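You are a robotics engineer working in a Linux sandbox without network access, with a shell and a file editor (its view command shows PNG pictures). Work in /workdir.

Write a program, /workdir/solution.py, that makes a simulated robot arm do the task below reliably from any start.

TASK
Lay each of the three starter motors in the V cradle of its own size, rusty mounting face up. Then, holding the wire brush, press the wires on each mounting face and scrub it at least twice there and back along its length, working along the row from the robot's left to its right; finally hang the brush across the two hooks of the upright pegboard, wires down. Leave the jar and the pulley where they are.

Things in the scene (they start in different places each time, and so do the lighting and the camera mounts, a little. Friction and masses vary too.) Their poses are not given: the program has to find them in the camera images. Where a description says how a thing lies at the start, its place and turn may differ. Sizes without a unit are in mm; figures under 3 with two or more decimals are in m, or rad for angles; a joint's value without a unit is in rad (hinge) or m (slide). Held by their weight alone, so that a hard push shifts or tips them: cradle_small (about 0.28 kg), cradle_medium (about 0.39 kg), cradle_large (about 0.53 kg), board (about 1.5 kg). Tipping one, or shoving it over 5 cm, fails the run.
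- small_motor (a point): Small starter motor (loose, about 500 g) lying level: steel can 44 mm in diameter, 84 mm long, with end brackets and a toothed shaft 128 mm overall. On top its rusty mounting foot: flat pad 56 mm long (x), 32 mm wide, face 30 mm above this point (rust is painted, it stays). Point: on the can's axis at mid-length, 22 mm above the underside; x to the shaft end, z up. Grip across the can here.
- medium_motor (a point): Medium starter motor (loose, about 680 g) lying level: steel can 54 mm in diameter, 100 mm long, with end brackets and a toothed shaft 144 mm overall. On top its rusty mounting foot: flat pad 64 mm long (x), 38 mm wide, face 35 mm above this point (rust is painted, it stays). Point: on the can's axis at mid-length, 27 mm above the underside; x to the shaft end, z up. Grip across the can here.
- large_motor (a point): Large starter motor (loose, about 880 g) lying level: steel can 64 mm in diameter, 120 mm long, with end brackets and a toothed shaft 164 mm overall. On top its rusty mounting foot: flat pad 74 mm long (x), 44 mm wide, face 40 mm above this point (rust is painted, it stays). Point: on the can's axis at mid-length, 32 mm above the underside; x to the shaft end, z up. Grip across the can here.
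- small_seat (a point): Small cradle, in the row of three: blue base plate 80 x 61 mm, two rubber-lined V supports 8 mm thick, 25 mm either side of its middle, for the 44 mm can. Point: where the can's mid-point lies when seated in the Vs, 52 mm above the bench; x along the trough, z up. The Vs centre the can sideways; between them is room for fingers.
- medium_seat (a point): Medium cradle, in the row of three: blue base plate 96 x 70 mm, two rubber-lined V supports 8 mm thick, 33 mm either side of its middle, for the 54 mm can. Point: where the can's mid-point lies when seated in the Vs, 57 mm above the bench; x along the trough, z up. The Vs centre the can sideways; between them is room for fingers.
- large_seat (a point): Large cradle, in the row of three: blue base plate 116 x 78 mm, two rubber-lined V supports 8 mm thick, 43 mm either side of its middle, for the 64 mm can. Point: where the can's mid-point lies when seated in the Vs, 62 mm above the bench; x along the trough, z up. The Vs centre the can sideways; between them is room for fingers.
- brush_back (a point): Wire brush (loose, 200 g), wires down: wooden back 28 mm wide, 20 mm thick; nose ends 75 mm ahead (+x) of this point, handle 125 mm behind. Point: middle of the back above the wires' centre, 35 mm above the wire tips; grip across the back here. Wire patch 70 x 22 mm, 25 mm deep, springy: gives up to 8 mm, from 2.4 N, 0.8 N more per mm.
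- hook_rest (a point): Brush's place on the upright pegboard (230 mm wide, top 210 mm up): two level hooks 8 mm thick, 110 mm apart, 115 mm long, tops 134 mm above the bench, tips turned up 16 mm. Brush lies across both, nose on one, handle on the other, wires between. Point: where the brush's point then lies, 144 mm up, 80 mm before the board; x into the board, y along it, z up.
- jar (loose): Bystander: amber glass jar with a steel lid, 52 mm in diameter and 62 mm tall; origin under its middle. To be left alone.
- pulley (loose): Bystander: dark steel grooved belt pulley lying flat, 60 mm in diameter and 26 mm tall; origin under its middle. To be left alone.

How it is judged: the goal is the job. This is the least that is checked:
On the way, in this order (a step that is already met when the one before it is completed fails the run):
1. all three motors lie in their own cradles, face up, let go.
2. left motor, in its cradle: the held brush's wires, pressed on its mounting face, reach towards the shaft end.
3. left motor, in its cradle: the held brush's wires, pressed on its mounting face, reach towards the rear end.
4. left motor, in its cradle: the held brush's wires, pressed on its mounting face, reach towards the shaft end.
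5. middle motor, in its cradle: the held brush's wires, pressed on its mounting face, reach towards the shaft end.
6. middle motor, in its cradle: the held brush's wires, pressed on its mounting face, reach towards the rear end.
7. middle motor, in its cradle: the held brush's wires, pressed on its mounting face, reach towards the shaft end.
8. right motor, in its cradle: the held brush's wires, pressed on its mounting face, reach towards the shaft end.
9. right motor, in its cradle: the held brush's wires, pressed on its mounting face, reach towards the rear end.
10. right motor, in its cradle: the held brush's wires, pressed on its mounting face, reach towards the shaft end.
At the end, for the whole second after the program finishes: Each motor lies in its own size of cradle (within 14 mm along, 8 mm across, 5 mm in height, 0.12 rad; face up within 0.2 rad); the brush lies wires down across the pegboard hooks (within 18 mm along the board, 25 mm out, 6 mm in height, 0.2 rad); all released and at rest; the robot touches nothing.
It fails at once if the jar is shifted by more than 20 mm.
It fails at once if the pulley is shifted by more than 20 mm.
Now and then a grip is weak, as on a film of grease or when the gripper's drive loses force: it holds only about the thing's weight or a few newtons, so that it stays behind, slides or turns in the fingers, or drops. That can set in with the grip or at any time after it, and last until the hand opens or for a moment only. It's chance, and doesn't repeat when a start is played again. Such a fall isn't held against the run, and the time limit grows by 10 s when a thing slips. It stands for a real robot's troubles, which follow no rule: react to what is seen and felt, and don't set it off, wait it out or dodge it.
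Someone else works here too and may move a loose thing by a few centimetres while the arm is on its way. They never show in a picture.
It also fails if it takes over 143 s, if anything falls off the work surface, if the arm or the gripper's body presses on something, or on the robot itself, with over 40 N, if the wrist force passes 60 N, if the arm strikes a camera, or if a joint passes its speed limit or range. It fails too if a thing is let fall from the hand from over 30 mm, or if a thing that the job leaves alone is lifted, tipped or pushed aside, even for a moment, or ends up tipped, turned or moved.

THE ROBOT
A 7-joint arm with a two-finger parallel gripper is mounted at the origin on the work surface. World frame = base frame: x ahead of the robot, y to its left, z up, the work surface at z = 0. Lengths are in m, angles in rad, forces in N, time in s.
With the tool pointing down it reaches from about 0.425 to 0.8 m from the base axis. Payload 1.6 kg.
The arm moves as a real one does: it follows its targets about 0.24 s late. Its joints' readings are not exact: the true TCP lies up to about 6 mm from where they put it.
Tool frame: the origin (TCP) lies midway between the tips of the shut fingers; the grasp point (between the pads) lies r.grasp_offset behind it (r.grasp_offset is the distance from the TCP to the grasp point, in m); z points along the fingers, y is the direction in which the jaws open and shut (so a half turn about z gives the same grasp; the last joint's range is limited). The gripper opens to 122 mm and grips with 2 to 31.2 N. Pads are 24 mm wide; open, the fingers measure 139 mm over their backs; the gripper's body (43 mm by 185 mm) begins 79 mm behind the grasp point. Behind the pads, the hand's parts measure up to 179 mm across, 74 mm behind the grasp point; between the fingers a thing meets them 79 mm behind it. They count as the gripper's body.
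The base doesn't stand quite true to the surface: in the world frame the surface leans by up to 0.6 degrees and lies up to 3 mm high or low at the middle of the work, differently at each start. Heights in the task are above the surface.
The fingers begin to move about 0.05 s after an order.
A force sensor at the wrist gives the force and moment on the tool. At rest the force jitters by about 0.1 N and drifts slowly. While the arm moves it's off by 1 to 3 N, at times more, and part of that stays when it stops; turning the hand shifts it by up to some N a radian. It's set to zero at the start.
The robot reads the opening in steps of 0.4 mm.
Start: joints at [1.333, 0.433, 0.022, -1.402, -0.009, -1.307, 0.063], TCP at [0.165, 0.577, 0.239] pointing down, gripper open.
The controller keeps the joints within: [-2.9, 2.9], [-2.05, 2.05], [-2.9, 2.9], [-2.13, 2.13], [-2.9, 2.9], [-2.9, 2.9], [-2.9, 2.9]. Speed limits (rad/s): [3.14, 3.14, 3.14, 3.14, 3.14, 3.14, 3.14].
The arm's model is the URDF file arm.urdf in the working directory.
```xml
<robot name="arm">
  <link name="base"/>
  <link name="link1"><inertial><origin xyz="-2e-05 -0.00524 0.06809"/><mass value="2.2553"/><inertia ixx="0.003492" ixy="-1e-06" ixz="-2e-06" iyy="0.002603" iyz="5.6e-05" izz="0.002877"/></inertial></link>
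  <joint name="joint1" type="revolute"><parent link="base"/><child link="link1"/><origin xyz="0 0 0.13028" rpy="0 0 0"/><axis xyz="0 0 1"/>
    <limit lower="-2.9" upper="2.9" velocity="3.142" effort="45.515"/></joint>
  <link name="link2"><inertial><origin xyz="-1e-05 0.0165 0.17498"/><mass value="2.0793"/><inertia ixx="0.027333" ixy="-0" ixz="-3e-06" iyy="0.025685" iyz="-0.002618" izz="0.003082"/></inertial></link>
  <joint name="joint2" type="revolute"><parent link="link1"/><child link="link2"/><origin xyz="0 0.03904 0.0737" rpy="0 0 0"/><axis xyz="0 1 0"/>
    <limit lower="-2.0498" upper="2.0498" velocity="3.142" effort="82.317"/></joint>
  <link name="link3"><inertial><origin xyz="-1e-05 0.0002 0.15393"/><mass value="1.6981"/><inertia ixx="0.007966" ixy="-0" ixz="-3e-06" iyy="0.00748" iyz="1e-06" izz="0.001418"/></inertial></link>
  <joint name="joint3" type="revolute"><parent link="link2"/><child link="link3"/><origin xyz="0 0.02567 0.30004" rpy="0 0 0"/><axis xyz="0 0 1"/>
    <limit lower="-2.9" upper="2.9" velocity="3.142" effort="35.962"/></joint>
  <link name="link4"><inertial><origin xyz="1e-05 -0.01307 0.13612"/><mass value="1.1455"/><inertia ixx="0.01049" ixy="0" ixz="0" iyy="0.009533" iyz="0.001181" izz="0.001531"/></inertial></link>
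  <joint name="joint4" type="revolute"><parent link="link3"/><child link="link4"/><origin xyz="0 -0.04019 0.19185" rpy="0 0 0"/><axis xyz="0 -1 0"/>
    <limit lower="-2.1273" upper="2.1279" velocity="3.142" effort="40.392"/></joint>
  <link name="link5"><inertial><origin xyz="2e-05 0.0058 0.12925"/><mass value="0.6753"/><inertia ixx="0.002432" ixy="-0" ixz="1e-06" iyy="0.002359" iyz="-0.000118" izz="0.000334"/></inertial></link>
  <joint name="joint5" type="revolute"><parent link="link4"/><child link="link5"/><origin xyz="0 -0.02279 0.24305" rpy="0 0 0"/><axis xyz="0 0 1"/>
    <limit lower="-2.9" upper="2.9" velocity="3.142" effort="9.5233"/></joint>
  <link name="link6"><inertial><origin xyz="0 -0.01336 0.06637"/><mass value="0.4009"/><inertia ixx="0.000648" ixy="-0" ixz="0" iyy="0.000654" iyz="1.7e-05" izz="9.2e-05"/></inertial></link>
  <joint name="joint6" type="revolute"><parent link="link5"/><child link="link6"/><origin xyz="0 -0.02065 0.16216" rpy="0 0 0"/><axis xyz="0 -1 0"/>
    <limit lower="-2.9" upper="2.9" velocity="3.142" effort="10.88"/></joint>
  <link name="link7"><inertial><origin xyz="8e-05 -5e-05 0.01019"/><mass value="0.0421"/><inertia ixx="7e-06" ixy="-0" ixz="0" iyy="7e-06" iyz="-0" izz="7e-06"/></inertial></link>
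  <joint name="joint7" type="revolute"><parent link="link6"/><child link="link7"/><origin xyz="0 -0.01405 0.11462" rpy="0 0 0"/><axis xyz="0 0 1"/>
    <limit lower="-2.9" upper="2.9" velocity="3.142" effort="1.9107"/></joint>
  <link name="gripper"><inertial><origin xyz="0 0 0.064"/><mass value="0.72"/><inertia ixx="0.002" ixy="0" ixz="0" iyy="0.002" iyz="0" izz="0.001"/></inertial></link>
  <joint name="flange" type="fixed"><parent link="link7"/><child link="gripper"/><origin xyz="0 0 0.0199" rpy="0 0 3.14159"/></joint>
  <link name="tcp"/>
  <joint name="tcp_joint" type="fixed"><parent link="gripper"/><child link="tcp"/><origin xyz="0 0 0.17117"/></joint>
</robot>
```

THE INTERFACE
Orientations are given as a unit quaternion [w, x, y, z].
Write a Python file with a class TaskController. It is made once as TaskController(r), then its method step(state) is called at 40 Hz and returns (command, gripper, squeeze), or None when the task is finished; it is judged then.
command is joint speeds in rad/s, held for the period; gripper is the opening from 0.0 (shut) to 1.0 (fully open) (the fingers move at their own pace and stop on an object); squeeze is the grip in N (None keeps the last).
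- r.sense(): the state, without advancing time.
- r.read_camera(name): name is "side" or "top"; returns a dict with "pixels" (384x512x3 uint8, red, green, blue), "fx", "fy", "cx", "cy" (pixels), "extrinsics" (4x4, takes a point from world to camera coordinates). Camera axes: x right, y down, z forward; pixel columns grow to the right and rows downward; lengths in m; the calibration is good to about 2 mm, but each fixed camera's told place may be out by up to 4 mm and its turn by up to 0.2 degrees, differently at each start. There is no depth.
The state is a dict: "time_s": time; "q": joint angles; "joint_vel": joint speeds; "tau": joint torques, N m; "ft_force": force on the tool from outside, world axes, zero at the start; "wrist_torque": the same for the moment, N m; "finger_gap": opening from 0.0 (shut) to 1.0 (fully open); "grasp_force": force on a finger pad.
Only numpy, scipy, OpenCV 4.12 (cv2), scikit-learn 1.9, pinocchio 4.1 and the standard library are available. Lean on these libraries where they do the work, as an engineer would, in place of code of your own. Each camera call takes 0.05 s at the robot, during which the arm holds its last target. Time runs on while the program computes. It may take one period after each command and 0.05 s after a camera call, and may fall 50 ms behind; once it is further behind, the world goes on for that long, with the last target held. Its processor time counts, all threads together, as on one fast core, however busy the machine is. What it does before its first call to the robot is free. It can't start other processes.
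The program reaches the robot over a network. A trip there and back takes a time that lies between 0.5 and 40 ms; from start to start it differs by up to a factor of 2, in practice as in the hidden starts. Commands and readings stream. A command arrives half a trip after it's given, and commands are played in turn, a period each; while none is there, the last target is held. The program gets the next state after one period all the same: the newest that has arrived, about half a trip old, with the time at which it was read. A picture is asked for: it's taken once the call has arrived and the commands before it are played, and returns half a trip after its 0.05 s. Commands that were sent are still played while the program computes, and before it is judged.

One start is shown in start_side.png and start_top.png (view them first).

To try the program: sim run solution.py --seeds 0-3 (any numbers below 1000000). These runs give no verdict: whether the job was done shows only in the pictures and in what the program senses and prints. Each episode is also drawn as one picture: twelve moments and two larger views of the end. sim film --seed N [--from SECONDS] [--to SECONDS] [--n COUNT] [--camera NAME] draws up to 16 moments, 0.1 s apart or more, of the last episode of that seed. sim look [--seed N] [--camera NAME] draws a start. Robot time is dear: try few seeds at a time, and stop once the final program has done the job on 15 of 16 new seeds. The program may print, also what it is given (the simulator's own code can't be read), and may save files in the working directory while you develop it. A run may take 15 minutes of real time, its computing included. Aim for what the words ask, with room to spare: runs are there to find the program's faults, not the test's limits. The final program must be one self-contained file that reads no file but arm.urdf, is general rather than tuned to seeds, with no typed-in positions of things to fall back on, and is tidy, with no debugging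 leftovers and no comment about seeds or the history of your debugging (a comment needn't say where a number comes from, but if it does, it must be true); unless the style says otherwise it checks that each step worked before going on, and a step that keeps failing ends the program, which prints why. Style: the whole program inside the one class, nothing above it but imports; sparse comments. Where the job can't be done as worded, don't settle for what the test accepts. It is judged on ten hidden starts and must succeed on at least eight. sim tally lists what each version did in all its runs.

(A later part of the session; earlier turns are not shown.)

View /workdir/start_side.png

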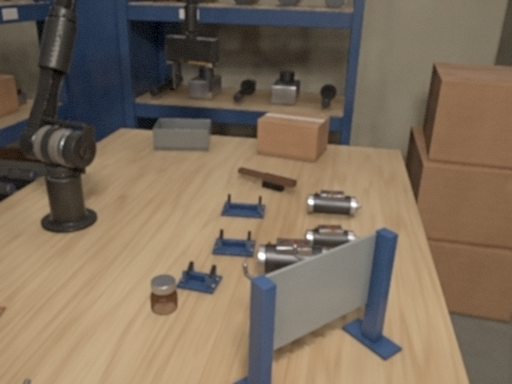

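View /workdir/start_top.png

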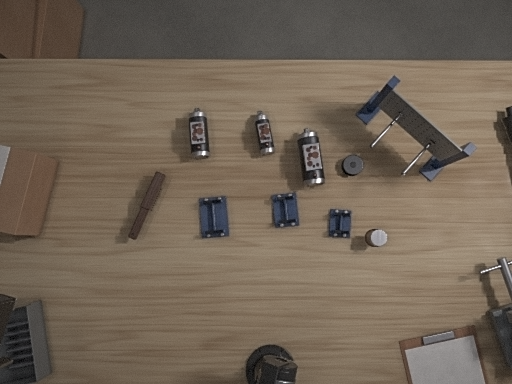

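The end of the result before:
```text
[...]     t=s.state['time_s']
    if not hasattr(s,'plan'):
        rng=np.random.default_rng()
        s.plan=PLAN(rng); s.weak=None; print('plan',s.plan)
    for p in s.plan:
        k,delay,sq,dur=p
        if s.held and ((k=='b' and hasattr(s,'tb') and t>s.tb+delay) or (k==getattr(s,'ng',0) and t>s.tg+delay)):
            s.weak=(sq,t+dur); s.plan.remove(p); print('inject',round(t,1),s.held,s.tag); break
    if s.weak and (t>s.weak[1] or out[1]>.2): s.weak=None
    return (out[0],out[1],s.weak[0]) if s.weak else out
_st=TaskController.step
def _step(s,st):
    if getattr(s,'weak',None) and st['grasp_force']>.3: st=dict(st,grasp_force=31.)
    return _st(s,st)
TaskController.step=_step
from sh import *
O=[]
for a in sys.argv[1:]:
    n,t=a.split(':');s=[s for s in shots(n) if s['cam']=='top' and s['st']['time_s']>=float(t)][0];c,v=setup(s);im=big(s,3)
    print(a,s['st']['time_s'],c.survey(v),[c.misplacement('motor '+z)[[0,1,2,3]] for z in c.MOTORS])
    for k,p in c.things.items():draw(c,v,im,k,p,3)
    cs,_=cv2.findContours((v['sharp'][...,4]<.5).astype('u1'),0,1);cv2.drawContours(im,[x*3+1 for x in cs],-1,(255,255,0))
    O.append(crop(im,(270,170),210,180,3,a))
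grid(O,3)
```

```bash
cd /workdir && sed -n 764,845p solution.py; cat sh.py; cat pl.py
```

```bash
cd /workdir && ls data | grep run; cat > t13.py <<'E'
from sh import *
for n in sys.argv[1:]:
  for s in shots(n):
    if s['cam']=='top' and s['things']:
        print('%.1f'%s['st']['time_s'],s['tag'][:22].ljust(22),*[(s['things'][k][[0,1,2,3,5]]*[1e3,1e3,1e3,1,1]).round(2) for k in ('cradle large','motor large')])
E
OMP_NUM_THREADS=1 python t13.py F35
```

```text
        if abs(pose[3]) < 0.15:
            # Flat feet keep it face up; freeing the roll only lets the can's own edges place it.
            pose, match = self.refine(view, name, pose * (1, 1, 1, 0, 1, 1))
            freed = self.refine(view, name, pose, (0, 1, 3, 5), False)[0]
            return (freed if abs(freed[3]) < 0.1 else pose) * (1, 1, 1, 0, 1, 1), match
        for _ in range(2):
            pose, match = self.refine(view, name, pose, (0, 1, 3, 5) if abs(pose[3]) < 2.5 else (0, 1, 5))
        pad_shows = self.pose_match(view, name.replace("motor", "pad"), pose * (1, 1, 1, 0, 1, 1)) > 0.3
        return pose, match * (0.85 if abs(pose[3]) < 2.5 else 0 if pad_shows else 0.72)

    def rust(self, view, name, pose):
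        """The pattern on a mounting face as a unit vector."""
        spec, frame = self.MOTORS[name.split()[1]], self.frame(pose)
        points = self.grid(0.5, 0.0625) * np.r_[np.subtract(spec["pad"], 0.008), 0] + (0, 0, spec["radius"] + self.FOOT)
        values = self.sample(view, view["sharp"], points @ frame.rotation.T + frame.translation)[:, (0, 2)]
        values = (values - values.mean(0)) / (values.std(0) + 1e-6)
        return values.ravel() / np.sqrt(values.size)

    def find_hand(self, view):
        """Measures where the camera sees the hand against where the joint readings put it."""
        expected = self.pose_of(self.as_seen(self.hand))
        view = self.masked(view, self.arm_parts(), 0.008)
        rows, share = self.visible_edges(view, "hand", expected)
        if share > 0.25:
            places = expected[:3] + self.grid(0.006 if len(self.sightings) > 2 else 0.015, 0.0015)
            start = places[self.edge_match(view, rows, self.hand.rotation, places, False).argmax()]
            seen, match = self.refine(view, "hand", np.r_[start, expected[3:]], (0, 1), False)
            if match > self.LEAST_MATCH["hand"]:
                ray = self.frame(seen).act(np.array([0, 0, self.BODY_TOP])) - view["eye"]
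                slope = ray[:2] / ray[2]
                self.sightings.append((seen[:2], (self.hand.translation - seen[:3])[:2] - slope * self.shift[2], slope))
        self.update_shift()

    def update_shift(self):
        """Averages the sightings of the hand, favouring near ones and taming outliers."""
        if self.sightings:
            places, shifts, slopes = map(np.array, zip(*self.sightings))
            shifts = shifts + slopes * self.shift[2]
            median = np.median(shifts, axis=0)
            weights = np.exp(-np.linalg.norm(places - self.hand.translation[:2], axis=1) / 0.12)
            self.shift[:2] = median + np.average(np.clip(shifts - median, -0.003, 0.003), axis=0, weights=weights)

    def align_side_camera(self):
        """Finds the offset that brings the side picture into line with what the top camera found."""
        view = self.masked(self.picture("side"), self.parts(["board"]), 0.01)
        shifts, matches = self.grid(0.014, 0.001)[:, (0, 2, 1)], 0
        for name in ["brush", *(f"{kind} {size}" for kind in ("motor", "cradle") for size in self.MOTORS)]:
            frame = self.frame(self.things[name])
            rows = self.edges(name.replace("motor", "can"), frame.actInv(view["eye"]))
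            matches += (1 + 2 * (name == "brush")) * self.edge_match(view, rows, frame.rotation, frame.translation + shifts, True)
        self.side_shift = shifts[matches.argmax()]

    def brush_slipped(self):
        """Checks the grip, and from the side how the brush sits in the fingers; takes note if that has changed."""
        view = self.masked(self.picture("side"), self.parts(["board"]) + self.hand_parts(), 0.004)
        hand, fits = self.as_seen(self.hand), []
        slides = self.grid(0.036, 0.004)[:, (0, 2, 1)] * (1, 1, 0.6) @ hand.rotation.T
        for pitch in np.arange(-18, 19) * 0.07:
            frame = hand * self.frame([0, 0, 0, 0, pitch, 0]) * self.planned_grip.inverse()
            matches = self.edge_match(view, self.edges("brush", frame.actInv(view["eye"])), frame.rotation,
                                      frame.translation + slides, True)
            fits.append((matches.max(), self.pose_of(frame) + np.r_[slides[matches.argmax()], 0, 0, 0]))
        believed = hand * self.grip.inverse()
        seen, match = self.refine(view, "brush", self.pose_of(believed), (0, 2, 4), False)
        other, other_match = self.refine(view, "brush", max(fits, key=lambda fit: fit[0])[1], (0, 2, 4))
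        if other_match > 1.1 * match:
            seen, match = other, other_match
        change = self.pose_of(believed.actInv(self.frame(seen))) * (1, 0, 1, 0, 1, 0)
        moved = match > 0.22 and any(abs(change) > (0.008, 1, 0.012, 1, 0.08, 1))
        self.dbg = (change * 1000)[[0, 2, 4]].round(1), round(match, 2), round(other_match, 2)
        if moved:
            self.grip = self.frame(change).actInv(self.grip)
        return moved or not self.gripping()

    # ---- Pictures and edge models

    def picture(self, camera, count=1):
        """Channels: lightness, blueness, redness and greyness relative to the bench, and what is in sight."""
        shots = [self.r.read_camera(camera) for _ in range(count)]
        shot, world = shots[0], np.array(shots[0]["extrinsics"])
        if camera == "side":
            world[:3, 3] += world[:3, :3] @ self.side_shift
from tv import *
class R2:
    grasp_offset=.0115
    def read_camera(s,n):return s.s['shot']
def setup(s):
    r=R2();r.s=s;c=TaskController(r);c.state=s['st'];c.q=np.array(s['st']['q']);c.hand=c.fk(c.q);c.things={k:v.copy() for k,v in s['things'].items()};c.shift=s['shift'].copy();c.first_match=dict(s['first']);c.held=s['held']
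    c.grip=None if s['grip'] is None else c.frame(s['grip'])
    c.planned_grip=c.grip;c.rust_prints=s.get('pr');c.side_shift=s.get('side',np.zeros(3))
    return c,c.picture(s['cam'])
def shots(n):
    S=pickle.load(open(f'data/run{n}.pkl','rb'))[1];return [s for i,s in enumerate(S) if i==0 or (s['st']['time_s'],s['cam'])!=(S[i-1]['st']['time_s'],S[i-1]['cam'])]
def big(s,k=4):return cv2.convertScaleAbs(cv2.resize(s['shot']['pixels'][...,::-1],None,fx=k,fy=k,interpolation=cv2.INTER_CUBIC),alpha=1.5 if s['cam']=='top' else 1.1)
def crop(im,uv,w,h,k=4,txt=''):
    o=cv2.getRectSubPix(im,(w*k,h*k),tuple(float(int(x*k))+.5 for x in uv));cv2.putText(o,txt,(3,14),0,.5,(255,255,255),2);cv2.putText(o,txt,(3,14),0,.5,(0,0,255));return o
def grid(O,n,name='pics/a.png'):
    O=O+[O[0]*0]*(-len(O)%n);cv2.imwrite(name,np.vstack([np.hstack(O[i:i+n]) for i in range(0,len(O),n)]))
import pickle,numpy as np,sys
from plot import plot
L,S,N=pickle.load(open(f'data/run{sys.argv[1]}.pkl','rb'))
a,b=(float(sys.argv[2]),float(sys.argv[3])) if len(sys.argv)>2 else (0,999)
print('\n'.join(n for n in N if a<=float(n.split()[0])<=b))
L=[l for l in L if a<=l['time_s']<=b];g=lambda k:np.array([l[k] for l in L])
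lag=np.roll(g('goal')[:,:3],11,0)
plot(g('time_s'),[('z',np.c_[g('goal')[:,2],g('p')[:,2]]),('err',(1e3*(g('p')-lag)).clip(-16,16)),('F',g('ft_force')),('M',g('wrist_torque')),('gap,gf',np.c_[g('finger_gap')*122,g('grasp_force')])],tags=['.'.join(t.split('.')[1:2]) for t in g('tag')],name='pics/b.png',H=260)
```

```text
run0.pkl
run1.pkl
run10.pkl
run11.pkl
run12.pkl
run15.pkl
run16.pkl
run19.pkl
run2.pkl
run3.pkl
run35.pkl
run4.pkl
run41.pkl
run5.pkl
run6.pkl
run7.pkl
run8.pkl
run9.pkl
runA0.pkl
runA1.pkl
runB1.pkl
runB2.pkl
runB3.pkl
runB4.pkl
runC5.pkl
runC6.pkl
runC7.pkl
runC8.pkl
runD10.pkl
runD11.pkl
runD12.pkl
runD9.pkl
runE12.pkl
runE15.pkl
runF16.pkl
runF19.pkl
runF35.pkl
runF41.pkl
5.7 pick.settle            [463.64 -52.8   62.     0.    -0.08] [626.96 169.61  32.     0.     0.18]
8.1 pick.stand_back.wait   [463.64 -52.8   62.     0.    -0.08] [626.97 169.37  32.     0.     0.17]
11.2 pick.settle            [463.64 -52.8   62.     0.    -0.08] [626.91 169.64  32.     0.     0.18]
19.4 seat.carry.settle      [463.64 -52.8   62.     0.    -0.08] [626.86 169.44  32.     0.     0.17]
24.0 pick.settle            [463.64 -52.8   62.     0.    -0.08] [626.86 169.44  32.     0.     0.17]
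30.9 seat.carry.settle      [463.64 -52.8   62.     0.    -0.08] [626.65 169.41  32.     0.     0.17]
36.0 pick.settle            [463.64 -52.8   62.     0.    -0.08] [463.64 -52.8   62.     0.    -0.08]
44.0 pick.settle            [467.85 -54.22  62.     0.    -0.08] [463.23 -53.84  62.     0.03  -0.08]
51.6 seat.carry.settle      [443.02 -52.04  62.     0.    -0.08] [463.35 -53.69  62.     0.03  -0.08]
55.7 pick.settle            [443.02 -52.04  62.     0.    -0.08] [463.35 -53.69  62.     0.03  -0.08]
61.0 seat.carry.settle      [443.02 -52.04  62.     0.    -0.08] [463.35 -53.69  62.     0.03  -0.08]
65.6 stand_back.wait        [443.02 -52.04  62.     0.    -0.08] [443.02 -52.04  62.     0.    -0.08]
68.1 pick.settle            [468.49 -52.91  62.     0.    -0.07] [438.66 -50.69  62.    -0.    -0.07]
74.0 pick.settle            [468.49 -52.91  62.     0.    -0.07] [438.66 -50.69  62.    -0.    -0.07]
79.5 seat.carry.settle      [468.49 -52.91  62.     0.    -0.07] [438.66 -50.69  62.    -0.    -0.07]
84.3 stand_back.wait        [468.49 -52.91  62.     0.    -0.07] [468.49 -52.91  62.     0.    -0.07]
86.2 scrub.carry_brush.pick [468.49 -52.91  62.     0.    -0.07] [471.63 -53.14  62.     0.02  -0.07]
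92.0 scrub.carry_brush.carr [468.49 -52.91  62.     0.    -0.07] [471.63 -53.14  62.     0.01  -0.07]
101.2 scrub.carry_brush.carr [468.49 -52.91  62.     0.    -0.07] [471.63 -53.14  62.     0.01  -0.07]
111.7 scrub.carry_brush.carr [468.49 -52.91  62.     0.    -0.07] [471.63 -53.14  62.     0.01  -0.07]
122.2 scrub.carry_brush.carr [468.49 -52.91  62.     0.    -0.07] [471.63 -53.14  62.     0.01  -0.07]
132.5 hang_brush.carry_brush [468.49 -52.91  62.     0.    -0.07] [471.63 -53.14  62.     0.01  -0.07]
138.3 hang_brush.stand_back. [468.49 -52.91  62.     0.    -0.07] [471.63 -53.14  62.     0.01  -0.07]
```

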